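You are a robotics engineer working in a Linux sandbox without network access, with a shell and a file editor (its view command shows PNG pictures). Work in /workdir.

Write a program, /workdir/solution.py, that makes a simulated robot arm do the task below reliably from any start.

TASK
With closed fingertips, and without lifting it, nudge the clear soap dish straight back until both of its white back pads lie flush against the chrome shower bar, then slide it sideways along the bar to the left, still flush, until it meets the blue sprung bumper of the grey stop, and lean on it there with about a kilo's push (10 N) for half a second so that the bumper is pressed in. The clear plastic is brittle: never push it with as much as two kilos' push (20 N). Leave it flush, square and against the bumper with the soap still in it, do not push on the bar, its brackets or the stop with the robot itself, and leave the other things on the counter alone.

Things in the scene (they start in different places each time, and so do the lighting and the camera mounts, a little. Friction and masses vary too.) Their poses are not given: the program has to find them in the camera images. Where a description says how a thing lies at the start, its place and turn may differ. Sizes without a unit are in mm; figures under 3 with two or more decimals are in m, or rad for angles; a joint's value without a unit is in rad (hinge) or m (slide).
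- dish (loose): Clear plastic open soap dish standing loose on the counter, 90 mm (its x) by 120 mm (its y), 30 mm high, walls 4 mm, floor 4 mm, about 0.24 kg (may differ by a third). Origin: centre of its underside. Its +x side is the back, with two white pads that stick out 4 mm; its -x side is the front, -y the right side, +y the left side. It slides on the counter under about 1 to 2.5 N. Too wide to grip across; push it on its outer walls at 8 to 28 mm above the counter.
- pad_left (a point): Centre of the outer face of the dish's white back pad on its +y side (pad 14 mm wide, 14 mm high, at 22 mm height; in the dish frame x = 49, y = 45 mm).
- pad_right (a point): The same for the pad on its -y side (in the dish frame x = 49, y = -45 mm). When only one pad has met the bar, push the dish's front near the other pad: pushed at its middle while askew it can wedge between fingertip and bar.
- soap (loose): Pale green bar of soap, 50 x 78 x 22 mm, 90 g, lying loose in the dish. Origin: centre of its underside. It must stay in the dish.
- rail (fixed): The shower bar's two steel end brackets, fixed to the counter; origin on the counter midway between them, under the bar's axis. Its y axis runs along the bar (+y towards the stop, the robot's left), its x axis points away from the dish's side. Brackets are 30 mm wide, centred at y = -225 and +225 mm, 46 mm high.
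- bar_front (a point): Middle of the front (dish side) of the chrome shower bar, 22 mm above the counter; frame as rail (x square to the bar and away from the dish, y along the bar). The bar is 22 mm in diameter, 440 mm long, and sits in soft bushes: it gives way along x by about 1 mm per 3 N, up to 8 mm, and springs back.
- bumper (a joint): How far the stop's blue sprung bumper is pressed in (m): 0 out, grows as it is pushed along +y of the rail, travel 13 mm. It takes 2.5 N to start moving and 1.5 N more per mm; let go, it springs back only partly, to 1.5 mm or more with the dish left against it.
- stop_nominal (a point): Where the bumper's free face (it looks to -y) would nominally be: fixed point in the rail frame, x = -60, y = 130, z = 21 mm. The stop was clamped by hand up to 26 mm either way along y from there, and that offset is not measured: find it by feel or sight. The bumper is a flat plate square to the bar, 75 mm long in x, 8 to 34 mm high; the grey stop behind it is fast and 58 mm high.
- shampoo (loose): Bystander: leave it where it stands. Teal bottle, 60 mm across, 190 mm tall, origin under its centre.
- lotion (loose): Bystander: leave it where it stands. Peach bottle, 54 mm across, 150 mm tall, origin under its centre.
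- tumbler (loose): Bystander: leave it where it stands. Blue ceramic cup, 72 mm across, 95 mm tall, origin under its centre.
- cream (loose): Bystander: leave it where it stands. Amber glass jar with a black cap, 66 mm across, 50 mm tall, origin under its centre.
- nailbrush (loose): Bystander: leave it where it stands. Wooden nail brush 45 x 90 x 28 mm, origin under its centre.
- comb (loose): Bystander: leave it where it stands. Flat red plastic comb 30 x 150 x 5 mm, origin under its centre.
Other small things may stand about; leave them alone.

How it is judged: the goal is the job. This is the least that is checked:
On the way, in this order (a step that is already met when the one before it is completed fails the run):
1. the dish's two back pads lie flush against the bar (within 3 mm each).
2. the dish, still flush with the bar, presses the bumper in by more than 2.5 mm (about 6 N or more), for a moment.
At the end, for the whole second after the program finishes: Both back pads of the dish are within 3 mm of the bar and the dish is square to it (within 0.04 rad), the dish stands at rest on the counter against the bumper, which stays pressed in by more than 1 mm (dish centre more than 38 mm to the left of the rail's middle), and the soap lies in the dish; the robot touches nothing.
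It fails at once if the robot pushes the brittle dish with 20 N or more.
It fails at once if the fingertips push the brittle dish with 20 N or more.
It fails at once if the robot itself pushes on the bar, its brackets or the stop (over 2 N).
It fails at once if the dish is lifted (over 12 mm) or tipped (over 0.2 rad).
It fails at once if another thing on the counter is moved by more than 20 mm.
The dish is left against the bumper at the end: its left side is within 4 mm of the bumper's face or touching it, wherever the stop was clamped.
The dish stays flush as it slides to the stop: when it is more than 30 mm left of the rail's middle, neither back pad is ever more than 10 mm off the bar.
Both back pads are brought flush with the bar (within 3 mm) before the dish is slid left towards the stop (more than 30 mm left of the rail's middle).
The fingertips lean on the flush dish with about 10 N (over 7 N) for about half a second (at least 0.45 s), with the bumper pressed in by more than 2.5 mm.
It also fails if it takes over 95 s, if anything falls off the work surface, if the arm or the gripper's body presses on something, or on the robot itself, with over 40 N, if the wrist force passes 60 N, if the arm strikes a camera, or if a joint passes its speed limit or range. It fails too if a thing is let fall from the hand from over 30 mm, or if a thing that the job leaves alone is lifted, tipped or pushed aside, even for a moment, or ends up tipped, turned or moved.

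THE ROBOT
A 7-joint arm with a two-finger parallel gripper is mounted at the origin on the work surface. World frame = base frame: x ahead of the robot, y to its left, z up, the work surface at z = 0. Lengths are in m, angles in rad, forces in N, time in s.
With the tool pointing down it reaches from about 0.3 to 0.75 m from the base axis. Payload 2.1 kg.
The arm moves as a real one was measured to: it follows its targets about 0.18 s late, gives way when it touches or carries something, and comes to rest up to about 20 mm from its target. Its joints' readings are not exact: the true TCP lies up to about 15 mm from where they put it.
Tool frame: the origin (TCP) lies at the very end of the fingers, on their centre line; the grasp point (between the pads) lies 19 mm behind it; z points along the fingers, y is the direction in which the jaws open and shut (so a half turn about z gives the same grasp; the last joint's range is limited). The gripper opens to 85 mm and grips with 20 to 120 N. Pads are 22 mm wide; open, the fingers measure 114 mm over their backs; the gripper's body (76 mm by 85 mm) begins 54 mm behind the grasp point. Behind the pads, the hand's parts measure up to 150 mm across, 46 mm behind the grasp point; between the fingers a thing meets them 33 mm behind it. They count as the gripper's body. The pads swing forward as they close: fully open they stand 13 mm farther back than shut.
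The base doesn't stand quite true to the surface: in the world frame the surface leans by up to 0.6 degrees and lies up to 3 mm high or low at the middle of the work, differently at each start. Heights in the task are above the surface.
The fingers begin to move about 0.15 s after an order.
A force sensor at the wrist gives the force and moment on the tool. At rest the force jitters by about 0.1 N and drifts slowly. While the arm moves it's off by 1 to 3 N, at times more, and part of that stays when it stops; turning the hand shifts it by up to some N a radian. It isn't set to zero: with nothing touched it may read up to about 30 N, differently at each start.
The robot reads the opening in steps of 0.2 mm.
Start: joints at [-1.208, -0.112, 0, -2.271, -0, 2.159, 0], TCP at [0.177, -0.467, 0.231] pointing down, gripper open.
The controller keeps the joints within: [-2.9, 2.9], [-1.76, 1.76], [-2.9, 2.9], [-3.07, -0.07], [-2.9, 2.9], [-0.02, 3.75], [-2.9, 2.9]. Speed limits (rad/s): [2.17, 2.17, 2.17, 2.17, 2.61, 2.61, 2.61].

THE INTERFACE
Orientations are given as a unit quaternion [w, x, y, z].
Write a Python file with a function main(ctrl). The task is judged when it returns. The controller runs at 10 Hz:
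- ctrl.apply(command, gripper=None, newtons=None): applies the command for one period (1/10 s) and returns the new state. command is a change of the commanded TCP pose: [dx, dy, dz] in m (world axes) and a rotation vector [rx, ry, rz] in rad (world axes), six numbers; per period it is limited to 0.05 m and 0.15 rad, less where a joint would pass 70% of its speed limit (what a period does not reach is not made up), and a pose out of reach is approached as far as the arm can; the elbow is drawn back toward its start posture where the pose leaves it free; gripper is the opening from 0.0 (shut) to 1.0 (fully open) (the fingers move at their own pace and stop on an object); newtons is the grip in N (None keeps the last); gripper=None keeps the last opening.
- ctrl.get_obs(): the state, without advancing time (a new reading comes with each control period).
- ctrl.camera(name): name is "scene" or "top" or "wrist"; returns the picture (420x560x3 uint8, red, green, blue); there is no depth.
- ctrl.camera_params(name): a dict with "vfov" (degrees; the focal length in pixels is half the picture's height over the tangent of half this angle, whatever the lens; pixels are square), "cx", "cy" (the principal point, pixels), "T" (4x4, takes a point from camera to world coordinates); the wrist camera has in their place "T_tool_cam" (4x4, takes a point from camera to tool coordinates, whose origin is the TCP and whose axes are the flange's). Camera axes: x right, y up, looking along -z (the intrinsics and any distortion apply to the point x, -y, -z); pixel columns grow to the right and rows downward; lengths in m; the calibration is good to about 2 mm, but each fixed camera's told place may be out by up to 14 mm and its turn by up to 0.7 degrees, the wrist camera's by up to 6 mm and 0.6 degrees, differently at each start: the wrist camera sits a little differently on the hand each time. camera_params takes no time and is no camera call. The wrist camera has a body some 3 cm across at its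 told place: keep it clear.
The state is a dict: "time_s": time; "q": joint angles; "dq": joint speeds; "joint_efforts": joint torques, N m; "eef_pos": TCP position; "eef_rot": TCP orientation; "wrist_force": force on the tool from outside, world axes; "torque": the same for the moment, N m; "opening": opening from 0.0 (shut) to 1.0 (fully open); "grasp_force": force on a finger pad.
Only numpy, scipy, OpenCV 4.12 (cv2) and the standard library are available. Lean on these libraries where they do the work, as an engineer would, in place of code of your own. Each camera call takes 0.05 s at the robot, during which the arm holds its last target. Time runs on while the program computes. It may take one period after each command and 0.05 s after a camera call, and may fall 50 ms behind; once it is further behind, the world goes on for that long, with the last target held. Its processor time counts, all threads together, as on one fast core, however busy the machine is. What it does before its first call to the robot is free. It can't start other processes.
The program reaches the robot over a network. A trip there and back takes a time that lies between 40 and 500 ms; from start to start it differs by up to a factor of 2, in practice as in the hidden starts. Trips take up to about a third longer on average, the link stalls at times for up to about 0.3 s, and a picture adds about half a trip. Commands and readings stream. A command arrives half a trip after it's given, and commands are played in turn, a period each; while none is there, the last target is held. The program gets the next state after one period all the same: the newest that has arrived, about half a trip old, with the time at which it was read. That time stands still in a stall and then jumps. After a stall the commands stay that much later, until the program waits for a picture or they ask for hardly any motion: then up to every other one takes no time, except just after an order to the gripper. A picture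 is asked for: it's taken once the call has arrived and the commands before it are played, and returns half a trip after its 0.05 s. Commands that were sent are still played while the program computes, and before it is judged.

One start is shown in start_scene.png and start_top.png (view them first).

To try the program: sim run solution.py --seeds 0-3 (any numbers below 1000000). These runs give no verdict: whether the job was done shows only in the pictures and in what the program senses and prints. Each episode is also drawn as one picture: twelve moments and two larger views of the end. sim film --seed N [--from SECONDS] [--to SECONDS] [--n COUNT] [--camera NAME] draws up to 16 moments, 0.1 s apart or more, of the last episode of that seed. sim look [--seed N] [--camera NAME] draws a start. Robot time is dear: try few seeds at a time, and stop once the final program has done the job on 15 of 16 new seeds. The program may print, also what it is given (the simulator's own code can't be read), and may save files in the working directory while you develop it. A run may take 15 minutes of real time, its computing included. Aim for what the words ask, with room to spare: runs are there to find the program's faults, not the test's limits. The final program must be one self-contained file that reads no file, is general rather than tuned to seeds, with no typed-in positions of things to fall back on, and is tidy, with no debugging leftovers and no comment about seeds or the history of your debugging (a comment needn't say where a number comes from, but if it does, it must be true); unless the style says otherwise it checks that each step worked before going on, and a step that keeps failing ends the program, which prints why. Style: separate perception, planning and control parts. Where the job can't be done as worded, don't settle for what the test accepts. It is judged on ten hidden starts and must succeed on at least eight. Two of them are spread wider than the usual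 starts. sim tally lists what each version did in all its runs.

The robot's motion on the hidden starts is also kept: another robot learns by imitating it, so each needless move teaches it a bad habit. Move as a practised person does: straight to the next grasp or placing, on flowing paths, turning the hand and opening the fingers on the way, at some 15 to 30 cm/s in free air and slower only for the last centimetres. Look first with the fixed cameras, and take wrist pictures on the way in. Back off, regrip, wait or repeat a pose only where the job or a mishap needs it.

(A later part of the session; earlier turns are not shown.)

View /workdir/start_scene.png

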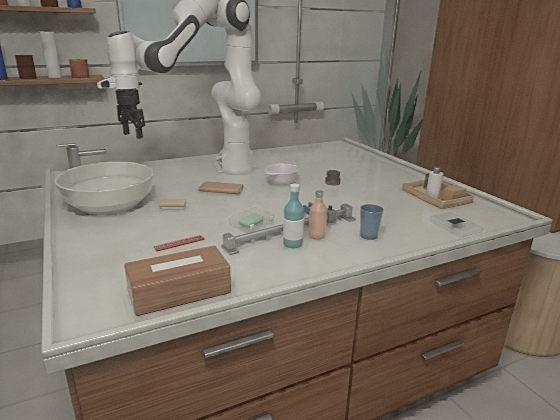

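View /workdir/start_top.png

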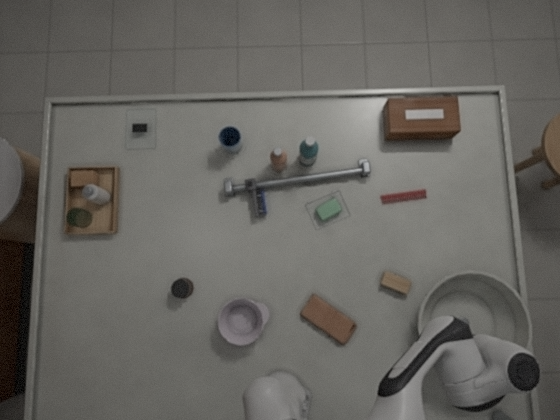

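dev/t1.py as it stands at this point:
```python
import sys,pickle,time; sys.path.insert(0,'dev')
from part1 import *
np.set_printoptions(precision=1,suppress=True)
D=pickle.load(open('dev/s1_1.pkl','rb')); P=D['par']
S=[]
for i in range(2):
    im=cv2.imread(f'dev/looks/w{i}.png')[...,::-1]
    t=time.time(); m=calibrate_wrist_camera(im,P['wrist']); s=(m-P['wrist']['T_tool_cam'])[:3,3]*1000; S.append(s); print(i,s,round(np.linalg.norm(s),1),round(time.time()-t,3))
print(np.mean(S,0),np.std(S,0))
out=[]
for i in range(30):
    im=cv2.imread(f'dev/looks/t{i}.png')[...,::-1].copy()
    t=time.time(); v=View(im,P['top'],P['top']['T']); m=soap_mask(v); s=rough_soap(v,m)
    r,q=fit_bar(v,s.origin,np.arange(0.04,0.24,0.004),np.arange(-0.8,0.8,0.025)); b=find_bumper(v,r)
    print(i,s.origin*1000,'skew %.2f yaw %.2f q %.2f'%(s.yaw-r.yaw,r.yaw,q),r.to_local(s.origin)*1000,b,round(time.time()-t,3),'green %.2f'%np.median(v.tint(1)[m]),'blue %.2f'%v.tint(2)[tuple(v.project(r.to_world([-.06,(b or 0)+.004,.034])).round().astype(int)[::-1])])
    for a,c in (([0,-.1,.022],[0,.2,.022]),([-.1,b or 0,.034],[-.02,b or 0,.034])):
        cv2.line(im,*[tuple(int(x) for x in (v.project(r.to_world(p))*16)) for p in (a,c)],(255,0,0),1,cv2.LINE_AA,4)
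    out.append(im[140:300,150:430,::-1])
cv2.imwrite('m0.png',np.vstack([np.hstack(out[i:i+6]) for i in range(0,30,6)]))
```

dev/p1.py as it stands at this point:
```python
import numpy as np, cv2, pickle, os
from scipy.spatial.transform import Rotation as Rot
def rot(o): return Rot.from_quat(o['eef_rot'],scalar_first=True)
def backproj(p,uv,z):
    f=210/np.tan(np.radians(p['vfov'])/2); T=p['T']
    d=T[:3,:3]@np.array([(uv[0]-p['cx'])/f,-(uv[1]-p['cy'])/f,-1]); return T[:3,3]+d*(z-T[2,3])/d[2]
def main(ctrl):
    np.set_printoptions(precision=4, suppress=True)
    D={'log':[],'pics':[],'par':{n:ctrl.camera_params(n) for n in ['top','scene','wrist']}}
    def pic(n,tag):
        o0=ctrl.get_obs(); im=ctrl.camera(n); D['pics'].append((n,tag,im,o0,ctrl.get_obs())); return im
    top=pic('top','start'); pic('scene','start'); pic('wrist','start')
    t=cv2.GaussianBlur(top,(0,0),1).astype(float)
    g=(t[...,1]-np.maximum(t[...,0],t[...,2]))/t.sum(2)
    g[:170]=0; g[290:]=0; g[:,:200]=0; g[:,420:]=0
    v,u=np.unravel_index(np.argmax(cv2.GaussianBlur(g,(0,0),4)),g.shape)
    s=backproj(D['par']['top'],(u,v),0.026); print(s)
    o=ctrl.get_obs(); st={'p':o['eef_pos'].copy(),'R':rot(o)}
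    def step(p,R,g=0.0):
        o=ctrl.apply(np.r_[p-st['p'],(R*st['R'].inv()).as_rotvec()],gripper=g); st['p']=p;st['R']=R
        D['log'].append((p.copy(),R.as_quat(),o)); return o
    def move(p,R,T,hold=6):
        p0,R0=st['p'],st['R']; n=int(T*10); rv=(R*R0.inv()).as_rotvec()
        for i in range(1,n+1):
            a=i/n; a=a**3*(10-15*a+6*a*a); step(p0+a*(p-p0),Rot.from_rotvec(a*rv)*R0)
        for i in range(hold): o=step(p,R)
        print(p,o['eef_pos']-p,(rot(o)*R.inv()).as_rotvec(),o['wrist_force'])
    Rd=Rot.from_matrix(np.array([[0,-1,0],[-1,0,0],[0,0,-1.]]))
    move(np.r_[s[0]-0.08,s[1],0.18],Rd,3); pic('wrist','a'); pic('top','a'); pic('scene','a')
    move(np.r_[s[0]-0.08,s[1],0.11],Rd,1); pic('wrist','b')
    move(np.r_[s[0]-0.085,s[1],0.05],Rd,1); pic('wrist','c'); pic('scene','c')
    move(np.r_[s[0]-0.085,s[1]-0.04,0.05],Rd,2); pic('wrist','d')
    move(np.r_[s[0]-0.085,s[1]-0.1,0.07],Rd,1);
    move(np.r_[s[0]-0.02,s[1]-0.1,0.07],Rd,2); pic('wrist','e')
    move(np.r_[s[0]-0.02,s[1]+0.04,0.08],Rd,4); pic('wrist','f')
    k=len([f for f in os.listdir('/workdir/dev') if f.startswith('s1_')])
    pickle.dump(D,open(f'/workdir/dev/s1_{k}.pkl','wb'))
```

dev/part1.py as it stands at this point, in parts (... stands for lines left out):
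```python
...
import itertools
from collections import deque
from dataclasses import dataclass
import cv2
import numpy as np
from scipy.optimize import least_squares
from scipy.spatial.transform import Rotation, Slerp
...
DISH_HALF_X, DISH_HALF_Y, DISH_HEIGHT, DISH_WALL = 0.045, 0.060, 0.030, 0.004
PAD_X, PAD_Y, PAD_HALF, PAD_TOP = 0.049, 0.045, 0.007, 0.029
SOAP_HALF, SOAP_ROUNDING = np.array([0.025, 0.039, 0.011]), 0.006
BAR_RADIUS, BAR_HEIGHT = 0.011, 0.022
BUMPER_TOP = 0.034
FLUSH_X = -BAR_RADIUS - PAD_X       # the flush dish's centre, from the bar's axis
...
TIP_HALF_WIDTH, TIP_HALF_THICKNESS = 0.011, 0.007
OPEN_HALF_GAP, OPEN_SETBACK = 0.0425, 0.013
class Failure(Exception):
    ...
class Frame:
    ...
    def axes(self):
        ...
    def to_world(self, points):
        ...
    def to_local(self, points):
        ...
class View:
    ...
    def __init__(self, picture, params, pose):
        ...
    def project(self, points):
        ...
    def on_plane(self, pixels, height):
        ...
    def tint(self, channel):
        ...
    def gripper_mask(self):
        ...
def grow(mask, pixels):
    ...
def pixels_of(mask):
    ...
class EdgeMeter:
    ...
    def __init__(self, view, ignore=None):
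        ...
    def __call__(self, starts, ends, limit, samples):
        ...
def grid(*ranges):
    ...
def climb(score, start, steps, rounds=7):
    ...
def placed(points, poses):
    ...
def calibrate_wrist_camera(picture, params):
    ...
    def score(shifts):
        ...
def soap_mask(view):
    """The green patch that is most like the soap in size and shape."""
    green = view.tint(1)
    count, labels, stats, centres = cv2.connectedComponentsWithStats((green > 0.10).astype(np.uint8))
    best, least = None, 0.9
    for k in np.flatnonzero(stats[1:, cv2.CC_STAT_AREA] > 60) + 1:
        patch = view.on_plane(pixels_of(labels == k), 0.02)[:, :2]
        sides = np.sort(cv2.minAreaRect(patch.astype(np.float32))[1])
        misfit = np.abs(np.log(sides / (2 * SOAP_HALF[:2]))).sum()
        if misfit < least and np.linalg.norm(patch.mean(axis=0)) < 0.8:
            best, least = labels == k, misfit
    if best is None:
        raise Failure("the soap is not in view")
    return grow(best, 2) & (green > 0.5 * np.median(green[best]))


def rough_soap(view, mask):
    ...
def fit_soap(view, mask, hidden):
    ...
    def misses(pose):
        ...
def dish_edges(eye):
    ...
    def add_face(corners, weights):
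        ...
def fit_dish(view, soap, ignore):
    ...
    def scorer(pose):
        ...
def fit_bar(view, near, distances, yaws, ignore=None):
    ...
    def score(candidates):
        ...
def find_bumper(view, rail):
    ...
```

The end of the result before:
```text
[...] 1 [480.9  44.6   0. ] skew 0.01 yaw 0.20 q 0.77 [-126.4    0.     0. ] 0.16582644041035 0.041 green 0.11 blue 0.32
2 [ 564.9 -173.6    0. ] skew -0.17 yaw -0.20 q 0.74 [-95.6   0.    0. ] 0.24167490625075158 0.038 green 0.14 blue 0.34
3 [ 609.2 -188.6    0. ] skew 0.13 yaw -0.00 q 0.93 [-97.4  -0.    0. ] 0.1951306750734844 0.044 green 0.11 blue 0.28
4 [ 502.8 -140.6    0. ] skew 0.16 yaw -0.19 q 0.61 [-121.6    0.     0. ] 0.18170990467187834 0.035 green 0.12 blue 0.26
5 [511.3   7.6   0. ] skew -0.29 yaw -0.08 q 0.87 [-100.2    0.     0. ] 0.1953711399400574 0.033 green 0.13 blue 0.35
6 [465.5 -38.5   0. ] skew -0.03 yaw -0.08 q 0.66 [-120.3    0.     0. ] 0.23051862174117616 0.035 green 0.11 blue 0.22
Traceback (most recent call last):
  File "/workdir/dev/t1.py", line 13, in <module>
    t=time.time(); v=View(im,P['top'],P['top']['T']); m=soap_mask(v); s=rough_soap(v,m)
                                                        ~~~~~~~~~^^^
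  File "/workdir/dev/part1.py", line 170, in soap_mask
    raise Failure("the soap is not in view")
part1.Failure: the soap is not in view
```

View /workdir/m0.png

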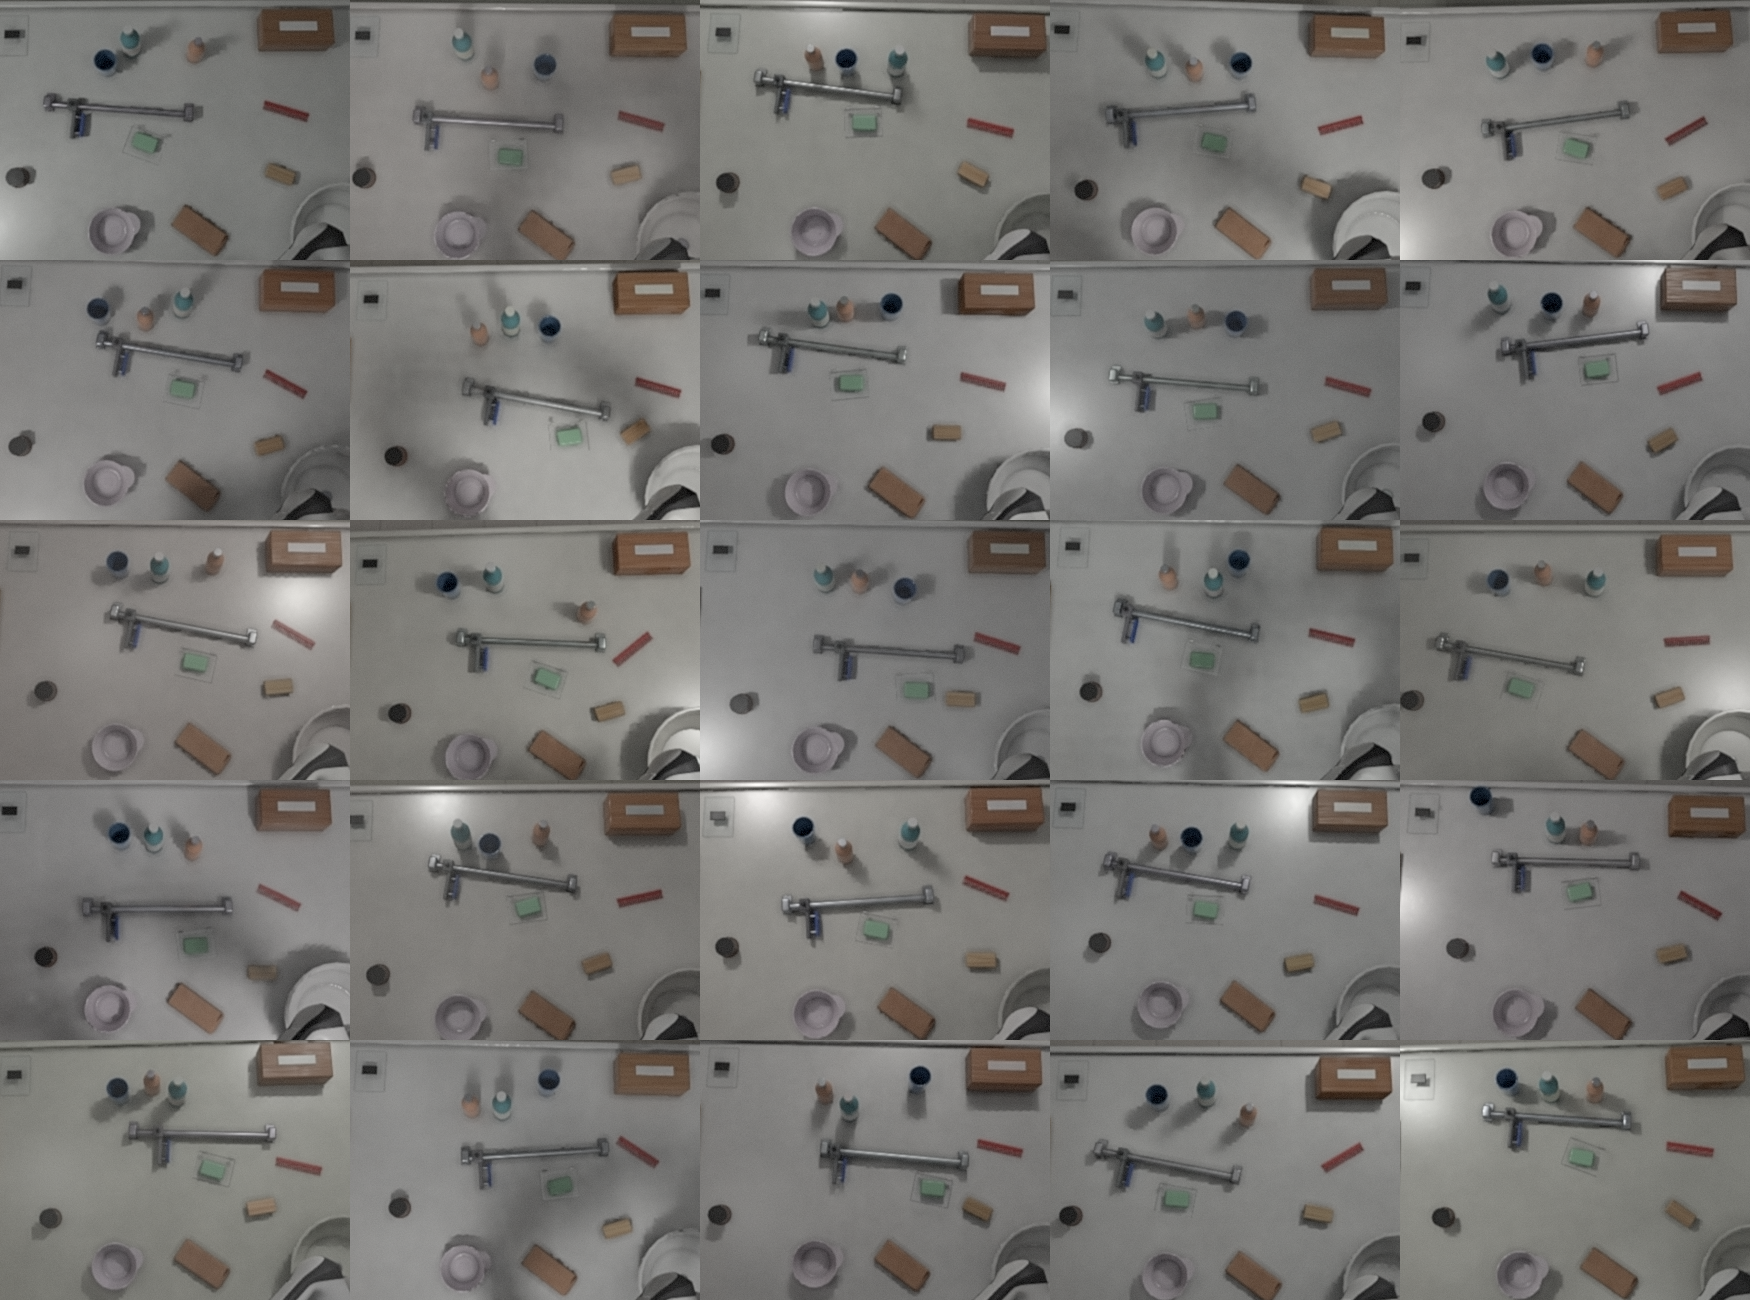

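```bash
cd /workdir; sed -i 's/(green > 0.10)/(green > 0.05)/' dev/part1.py; python3 dev/t1.py
cat > dev/t2.py <<'E'
import sys,pickle,time; sys.path.insert(0,'dev')
from part1 import *
np.set_printoptions(precision=1,suppress=True)
def line(im,v,a,b,c,k):
    cv2.line(im,*[tuple(int(x) for x in (((v.project(np.array(p))+.5)*k-.5)*16)) for p in (a,b)],c,1,cv2.LINE_AA,4)
out=[]
for k in range(2):
    D=pickle.load(open(f'dev/s1_{k}.pkl','rb')); P=D['par']
    v=View(D['pics'][0][2],P['top'],P['top']['T']); s0=rough_soap(v,soap_mask(v)); r0,q=fit_bar(v,s0.origin,np.arange(0.04,0.24,0.004),np.arange(-0.8,0.8,0.025))
    d0=-r0.to_local(s0.origin)[0]; print('top',s0.origin*1000,r0.yaw,d0)
    M=calibrate_wrist_camera(D['pics'][2][2],P['wrist'])
    for n,tag,im,_,o in D['pics'][3:]:
        if n!='wrist' or tag=='f': continue
        T=np.eye(4); T[:3,:3]=Rotation.from_quat(o['eef_rot'],scalar_first=True).as_matrix(); T[:3,3]=o['eef_pos']
        t=time.time(); v=View(im,P['wrist'],T@M); m=soap_mask(v); g=grow(v.gripper_mask(),4); t1=time.time()
        s=fit_soap(v,m,g); t2=time.time(); d,q=fit_dish(v,s,g|grow(m,4)); t3=time.time()
        r,qb=fit_bar(v,s.origin,d0+np.arange(-.03,.03,.001),r0.yaw+np.arange(-.08,.081,.008),g); t4=time.time()
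        print(tag,'soap',s.origin*1000,'%.3f'%s.yaw,'dish',d.origin*1000,'%.3f q %.2f'%(d.yaw,q),'bar',r.to_local(d.origin)*1000,'%.3f q %.2f'%(r.yaw,qb),np.diff([t,t1,t2,t3,t4])*1000)
        im=np.clip((im-np.median(im))*2+150,0,255).astype(np.uint8); im=cv2.resize(im,None,fx=2,fy=2,interpolation=cv2.INTER_CUBIC)
        A,B,W=dish_edges(d.to_local(v.position))
        for a,b in zip(A,B): line(im,v,d.to_world(a+.25*(b-a)),d.to_world(a+.5*(b-a)),(255,0,0),2)
        line(im,v,r.to_world([0,-.09,.022]),r.to_world([0,.16,.022]),(255,255,0),2)
        line(im,v,T[:3]@[-.011,-.007,0,1],T[:3]@[-.011,.007,0,1],(255,0,0),2)
        if tag in 'abe': out.append(im[:700,480:,::-1])
cv2.imwrite('m.png',np.vstack([np.hstack(out[:3]),np.hstack(out[3:])]))
E
python3 dev/t2.py
```

```text
0 [-2.1  2.2  3.9] 4.9 0.091
1 [-0.8 -3.7  2.2] 4.4 0.073
[-1.4 -0.8  3. ] [0.7 3.  0.8]
0 [ 511.2 -122.9    0. ] skew 0.13 yaw -0.19 q 0.59 [-104.8    0.     0. ] 0.21501374864705555 0.067 green 0.11 blue 0.32
1 [480.7  44.6   0. ] skew 0.01 yaw 0.20 q 0.77 [-126.8    0.     0. ] 0.1657857994712399 0.053 green 0.11 blue 0.32
2 [ 565.  -173.8    0. ] skew -0.18 yaw -0.20 q 0.74 [-95.2   0.    0. ] 0.2418298103778861 0.056 green 0.13 blue 0.34
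3 [ 609.5 -189.     0. ] skew 0.11 yaw -0.01 q 0.93 [-96.3   0.    0. ] 0.19589278235622576 0.056 green 0.11 blue 0.28
4 [ 502.1 -140.4    0. ] skew 0.17 yaw -0.19 q 0.61 [-122.1    0.     0. ] 0.18175155659104675 0.051 green 0.12 blue 0.26
5 [511.2   8.    0. ] skew -0.27 yaw -0.09 q 0.87 [-100.6    0.     0. ] 0.1950875981362836 0.057 green 0.13 blue 0.35
6 [465.4 -38.6   0. ] skew -0.05 yaw -0.08 q 0.66 [-120.2    0.     0. ] 0.23064818950378282 0.057 green 0.11 blue 0.22
7 [572.7 -52.7   0. ] skew 0.10 yaw -0.15 q 0.83 [-78.  -0.   0.] 0.24719043566861 0.068 green 0.10 blue 0.33
8 [510.6 -50.8   0. ] skew -0.31 yaw 0.06 q 0.63 [-124.   -0.    0.] 0.24335657696901414 0.059 green 0.14 blue 0.29
9 [491.9 -89.3   0. ] skew -0.42 yaw 0.12 q 0.79 [-94.3   0.    0. ] 0.18944964499857198 0.057 green 0.13 blue 0.30
10 [ 553.3 -110.3    0. ] skew 0.01 yaw -0.18 q 0.86 [-119.7    0.     0. ] 0.18935397760602588 0.072 green 0.12 blue 0.27
11 [ 401.7 -220.9    0. ] skew 0.33 yaw -0.20 q 0.78 [-102.   -0.    0.] 0.23164304731011442 0.056 green 0.12 blue 0.29
12 [573.3 -10.2   0. ] skew 0.15 yaw -0.15 q 0.51 [-89.5   0.    0. ] 0.19440268746870978 0.06 green 0.13 blue 0.30
13 [482.9 -23.2   0. ] skew 0.13 yaw -0.10 q 0.63 [-84.5  -0.    0. ] 0.18028908407750602 0.06 green 0.12 blue 0.25
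14 [ 615. -157.    0.] skew 0.02 yaw 0.12 q 0.99 [-89.9   0.    0. ] 0.19326611861639734 0.057 green 0.13 blue 0.26
15 [ 508.8 -147.5    0. ] skew -0.01 yaw -0.20 q 0.90 [-92.7  -0.    0. ] 0.19034227367548162 0.061 green 0.11 blue 0.23
16 [ 458.  -153.3    0. ] skew -0.35 yaw -0.06 q 0.71 [-113.5    0.     0. ] 0.18876938878176763 0.056 green 0.11 blue 0.31
17 [ 421.3 -214.1    0. ] skew 0.01 yaw -0.09 q 0.69 [-116.5   -0.     0. ] 0.2098005526438438 0.052 green 0.12 blue 0.25
18 [518.6 -13.3   0. ] skew 0.11 yaw -0.21 q 0.65 [-122.9   -0.     0. ] 0.22239720851532543 0.053 green 0.14 blue 0.36
19 [432.1  86.1   0. ] skew -0.11 yaw -0.19 q 0.64 [-91.4   0.    0. ] 0.1693341116127156 0.057 green 0.10 blue 0.27
20 [ 437.5 -147.7    0. ] skew 0.06 yaw -0.01 q 0.59 [-98.8   0.    0. ] 0.2402291036373159 0.057 green 0.12 blue 0.28
21 [558.7 -96.4   0. ] skew 0.42 yaw -0.16 q 0.92 [-73.9   0.    0. ] 0.23217640669713752 0.047 green 0.10 blue 0.21
22 [486.3 -89.2   0. ] skew -0.29 yaw 0.06 q 0.87 [-75.   0.   0.] 0.17704885402241072 0.051 green 0.11 blue 0.33
23 [550.6 -24.5   0. ] skew 0.02 yaw -0.20 q 0.95 [-79.3  -0.    0. ] 0.2446715994667166 0.051 green 0.13 blue 0.31
24 [ 607.6 -102.4    0. ] skew 0.25 yaw -0.04 q 0.60 [-83.   0.   0.] 0.17730180868292725 0.059 green 0.13 blue 0.23
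25 [ 547.9 -203.6    0. ] skew -0.23 yaw -0.05 q 0.90 [-99.3  -0.    0. ] 0.14000409939406291 0.056 green 0.08 blue 0.19
26 [ 497.2 -194.9    0. ] skew 0.21 yaw 0.06 q 0.68 [-121.1   -0.     0. ] 0.2152401420081023 0.057 green 0.13 blue 0.20
27 [ 488.2 -265.9    0. ] skew -0.02 yaw -0.11 q 0.71 [-77.8   0.    0. ] 0.278825415710377 0.06 green 0.13 blue 0.28
28 [459.3  66.9   0. ] skew 0.14 yaw -0.21 q 0.73 [-86.9   0.    0. ] 0.15464952402731597 0.054 green 0.13 blue 0.32
29 [ 589.6 -108.4    0. ] skew -0.15 yaw -0.09 q 0.84 [-106.   -0.    0.] 0.1979770024673232 0.048 green 0.11 blue 0.35
top [466.4  73.3   0. ] 0.19002405898437583 0.1276983244374999
a soap [488.4  43.8  -4.7] 0.177 dish [494.9  44.1   0.7] 0.222 q 4.86 bar [-112.7   -1.     5.4] 0.203 q 0.67 [ 27.9  87.  139.5  14.4]
b soap [489.2  45.6  -3.4] 0.177 dish [495.2  46.9   2. ] 0.229 q 4.63 bar [-111.7   -0.     5.4] 0.210 q 0.08 [ 30.9  78.  172.4  18. ]
c soap [489.8  47.5  -2.4] 0.179 dish [494.5  48.9   1.4] 0.227 q 3.12 bar [-90.2   1.1   3.8] 0.088 q 0.00 [ 30.8  90.3 175.4  15. ]
d soap [488.2  49.2  -1.9] 0.184 dish [493.9  49.   -0.6] 0.224 q 3.82 bar [-89.4  -0.7   1.4] 0.088 q 0.00 [ 32.3 136.4 175.1  18.7]
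e soap [483.8  48.6  -1.9] 0.180 dish [474.8  37.1   0.5] 0.198 q 0.71 bar [-121.1   -9.6    2.5] 0.189 q 0.05 [ 30.2  95.9 143.   16. ]
top [ 511.4 -122.4    0. ] -0.19211912070312448 0.10441234943749991
a soap [ 511.  -135.8   -4.3] -0.038 dish [ 502.2 -137.5    1.1] -0.156 q 5.24 bar [-99.3  -3.2   5.4] -0.170 q 0.52 [ 22.2  60.2 160.6  17.8]
b soap [ 512.5 -133.9   -3. ] -0.037 dish [ 503.2 -135.2    2.5] -0.148 q 5.00 bar [-87.3  -2.7   5.4] -0.145 q 0.19 [ 33.4  85.1 172.3  18.5]
c soap [ 514.4 -132.3   -2. ] -0.037 dish [ 505.4 -133.7   -5. ] -0.157 q 3.86 bar [-93.5  -2.7  -3. ] -0.147 q 0.09 [ 31.5 108.5 157.7  15.1]
d soap [ 512.9 -130.7   -1.6] -0.035 dish [ 502.9 -129.3    3.8] -0.148 q 3.18 bar [-94.4  -0.1   5.4] -0.149 q 0.07 [ 30.8 135.1 166.9  18.3]
e soap [ 507.9 -131.6   -2.2] -0.039 dish [ 494.5 -140.2   -0.6] -0.148 q 1.75 bar [-103.6  -10.8    1.6] -0.178 q 0.22 [ 31.  106.8 155.   21.5]
```

View /workdir/m.png

View /workdir/m0.png

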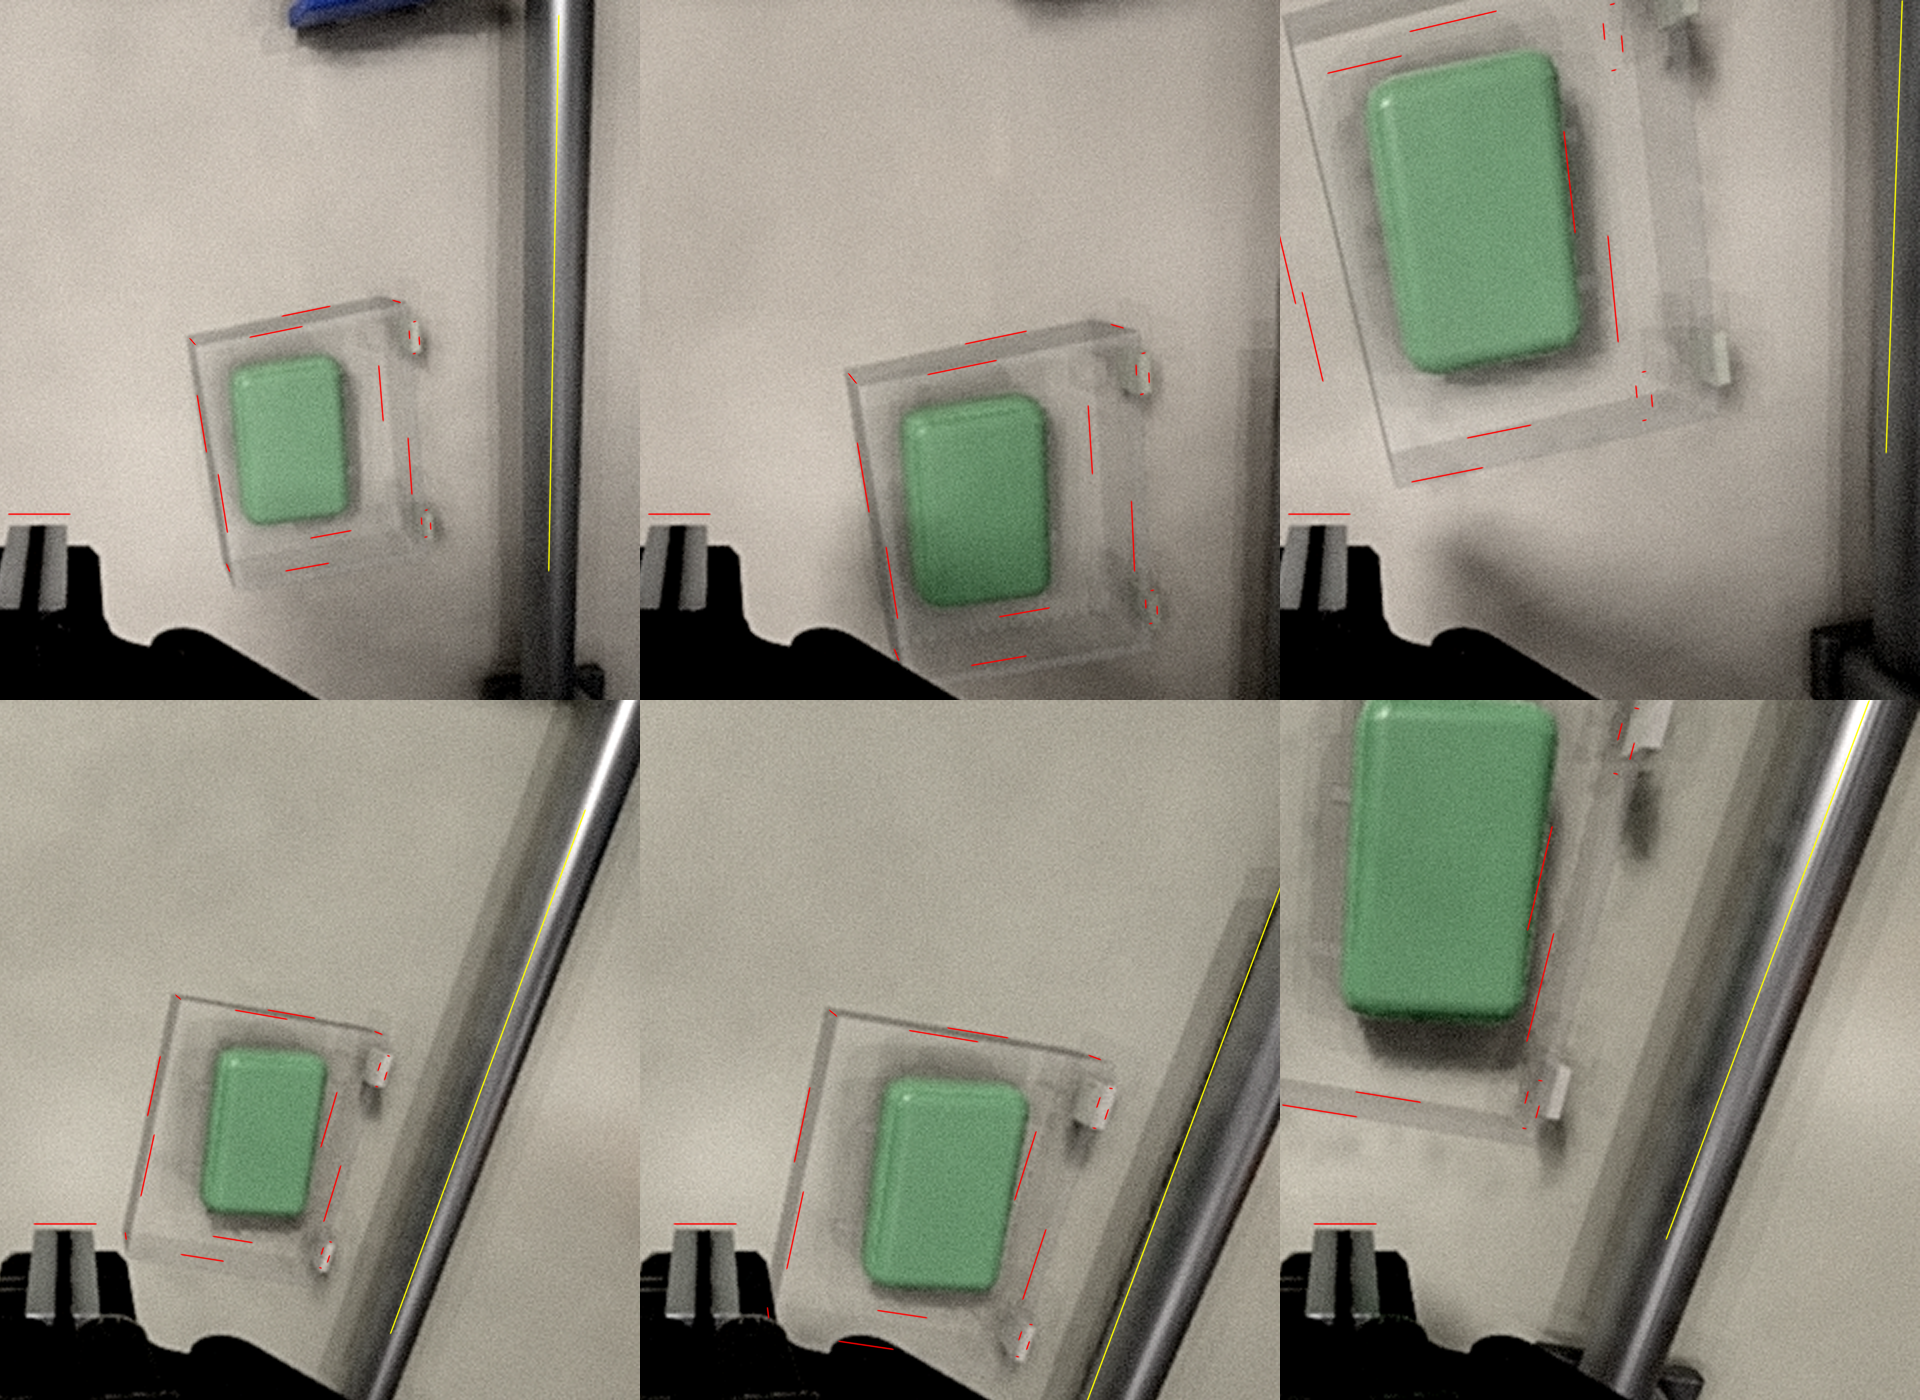

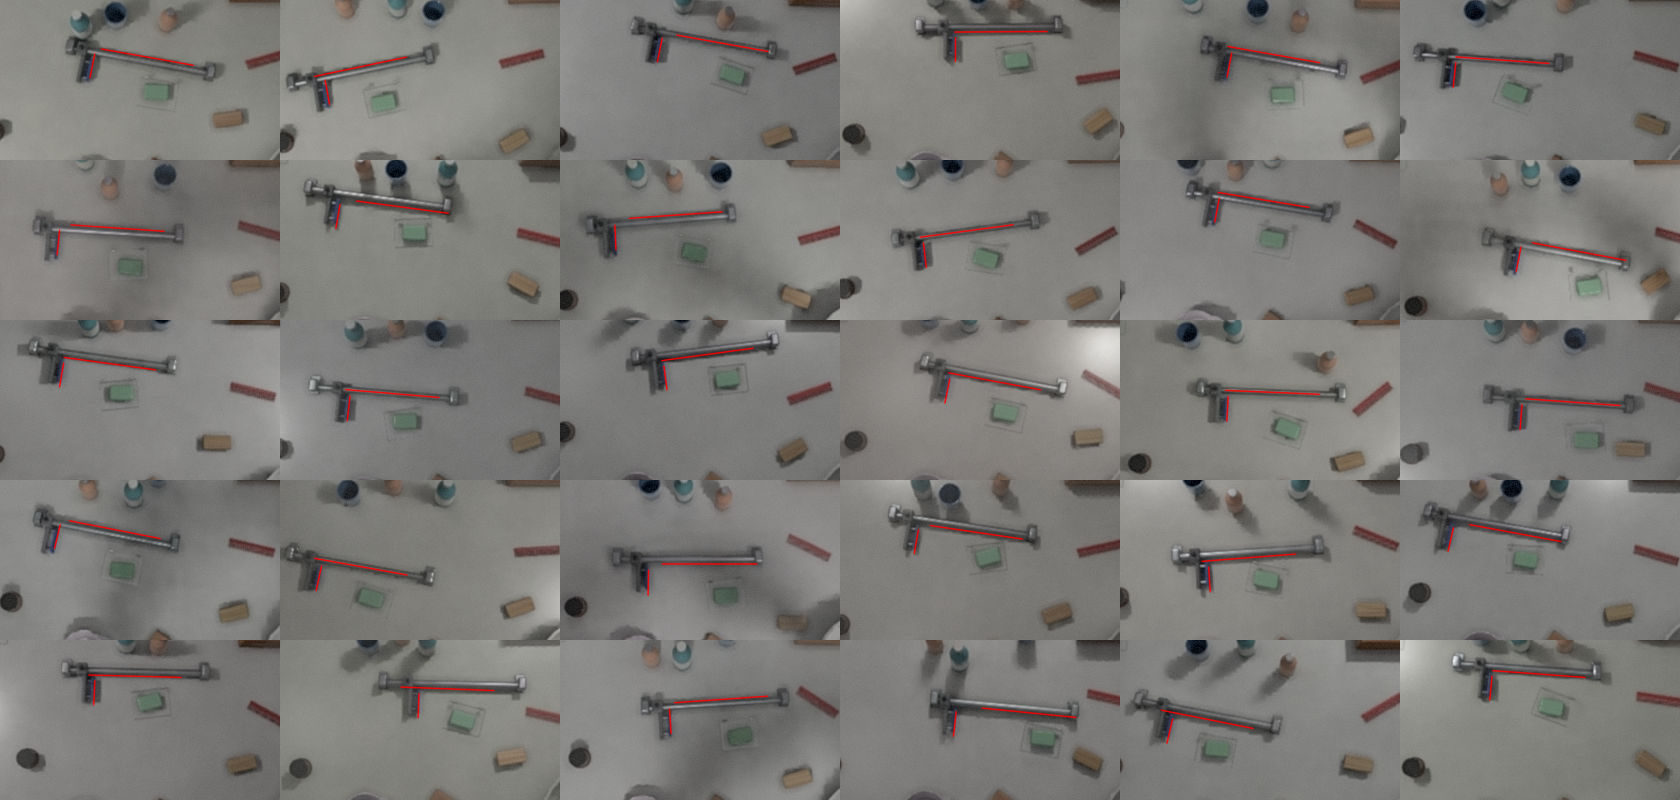

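```bash
cd /workdir; cat > dev/t3.py <<'E'
import sys,pickle,time; sys.path.insert(0,'dev')
from part1 import *
def line(im,v,a,b,c,k):
    cv2.line(im,*[tuple(int(x) for x in (((v.project(np.array(p))+.5)*k-.5)*16)) for p in (a,b)],c,1,cv2.LINE_AA,4)
out=[];cal=[]
for k in range(2):
    D=pickle.load(open(f'dev/s1_{k}.pkl','rb')); P=D['par']
    for i in (3,9,10):
        v=View(D['pics'][i][2],P['top'],P['top']['T'])
        c=cv2.GaussianBlur(v.colour[...,2]-v.colour[...,0],(0,0),1)
        g=np.log(v.grey); e=cv2.Sobel(g,-1,1,0)/8
        out.append(np.vstack([np.clip(128+c*900,0,255)[:330,400:],np.clip(128+e*1500,0,255)[:330,400:]]))
    M=calibrate_wrist_camera(D['pics'][2][2],P['wrist']); im=D['pics'][2][2]; v=View(im,P['wrist'],M)
    im=cv2.resize((255*(im/200).clip(0,1)**.6).astype(np.uint8),None,fx=5,fy=5,interpolation=cv2.INTER_CUBIC)
    x,y,z=.011,.0425,-.013
    o=np.array([[x, y, z - 0.025], [x, y, z], [-x, y, z], [-x, y + 0.004, z],[-x,y+.004,z-.0375]])
    for s in (1,-1):
        for a,b in zip(o[:-1],o[1:]): line(im,v,a*[1,s,1],b*[1,s,1],(255,0,0),5)
    cal.append(im[1300:1800,500:2300,::-1])
cv2.imwrite('m.png',cv2.resize(np.hstack(out),None,fx=1.8,fy=1.8))
cv2.imwrite('m0.png',np.vstack(cal))
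E
python3 dev/t3.py
```

View /workdir/m.png

View /workdir/m0.png

```text
[ WARN:0@1.268] global loadsave.cpp:1063 imwrite_ Unsupported depth image for selected encoder is fallbacked to CV_8U.
```

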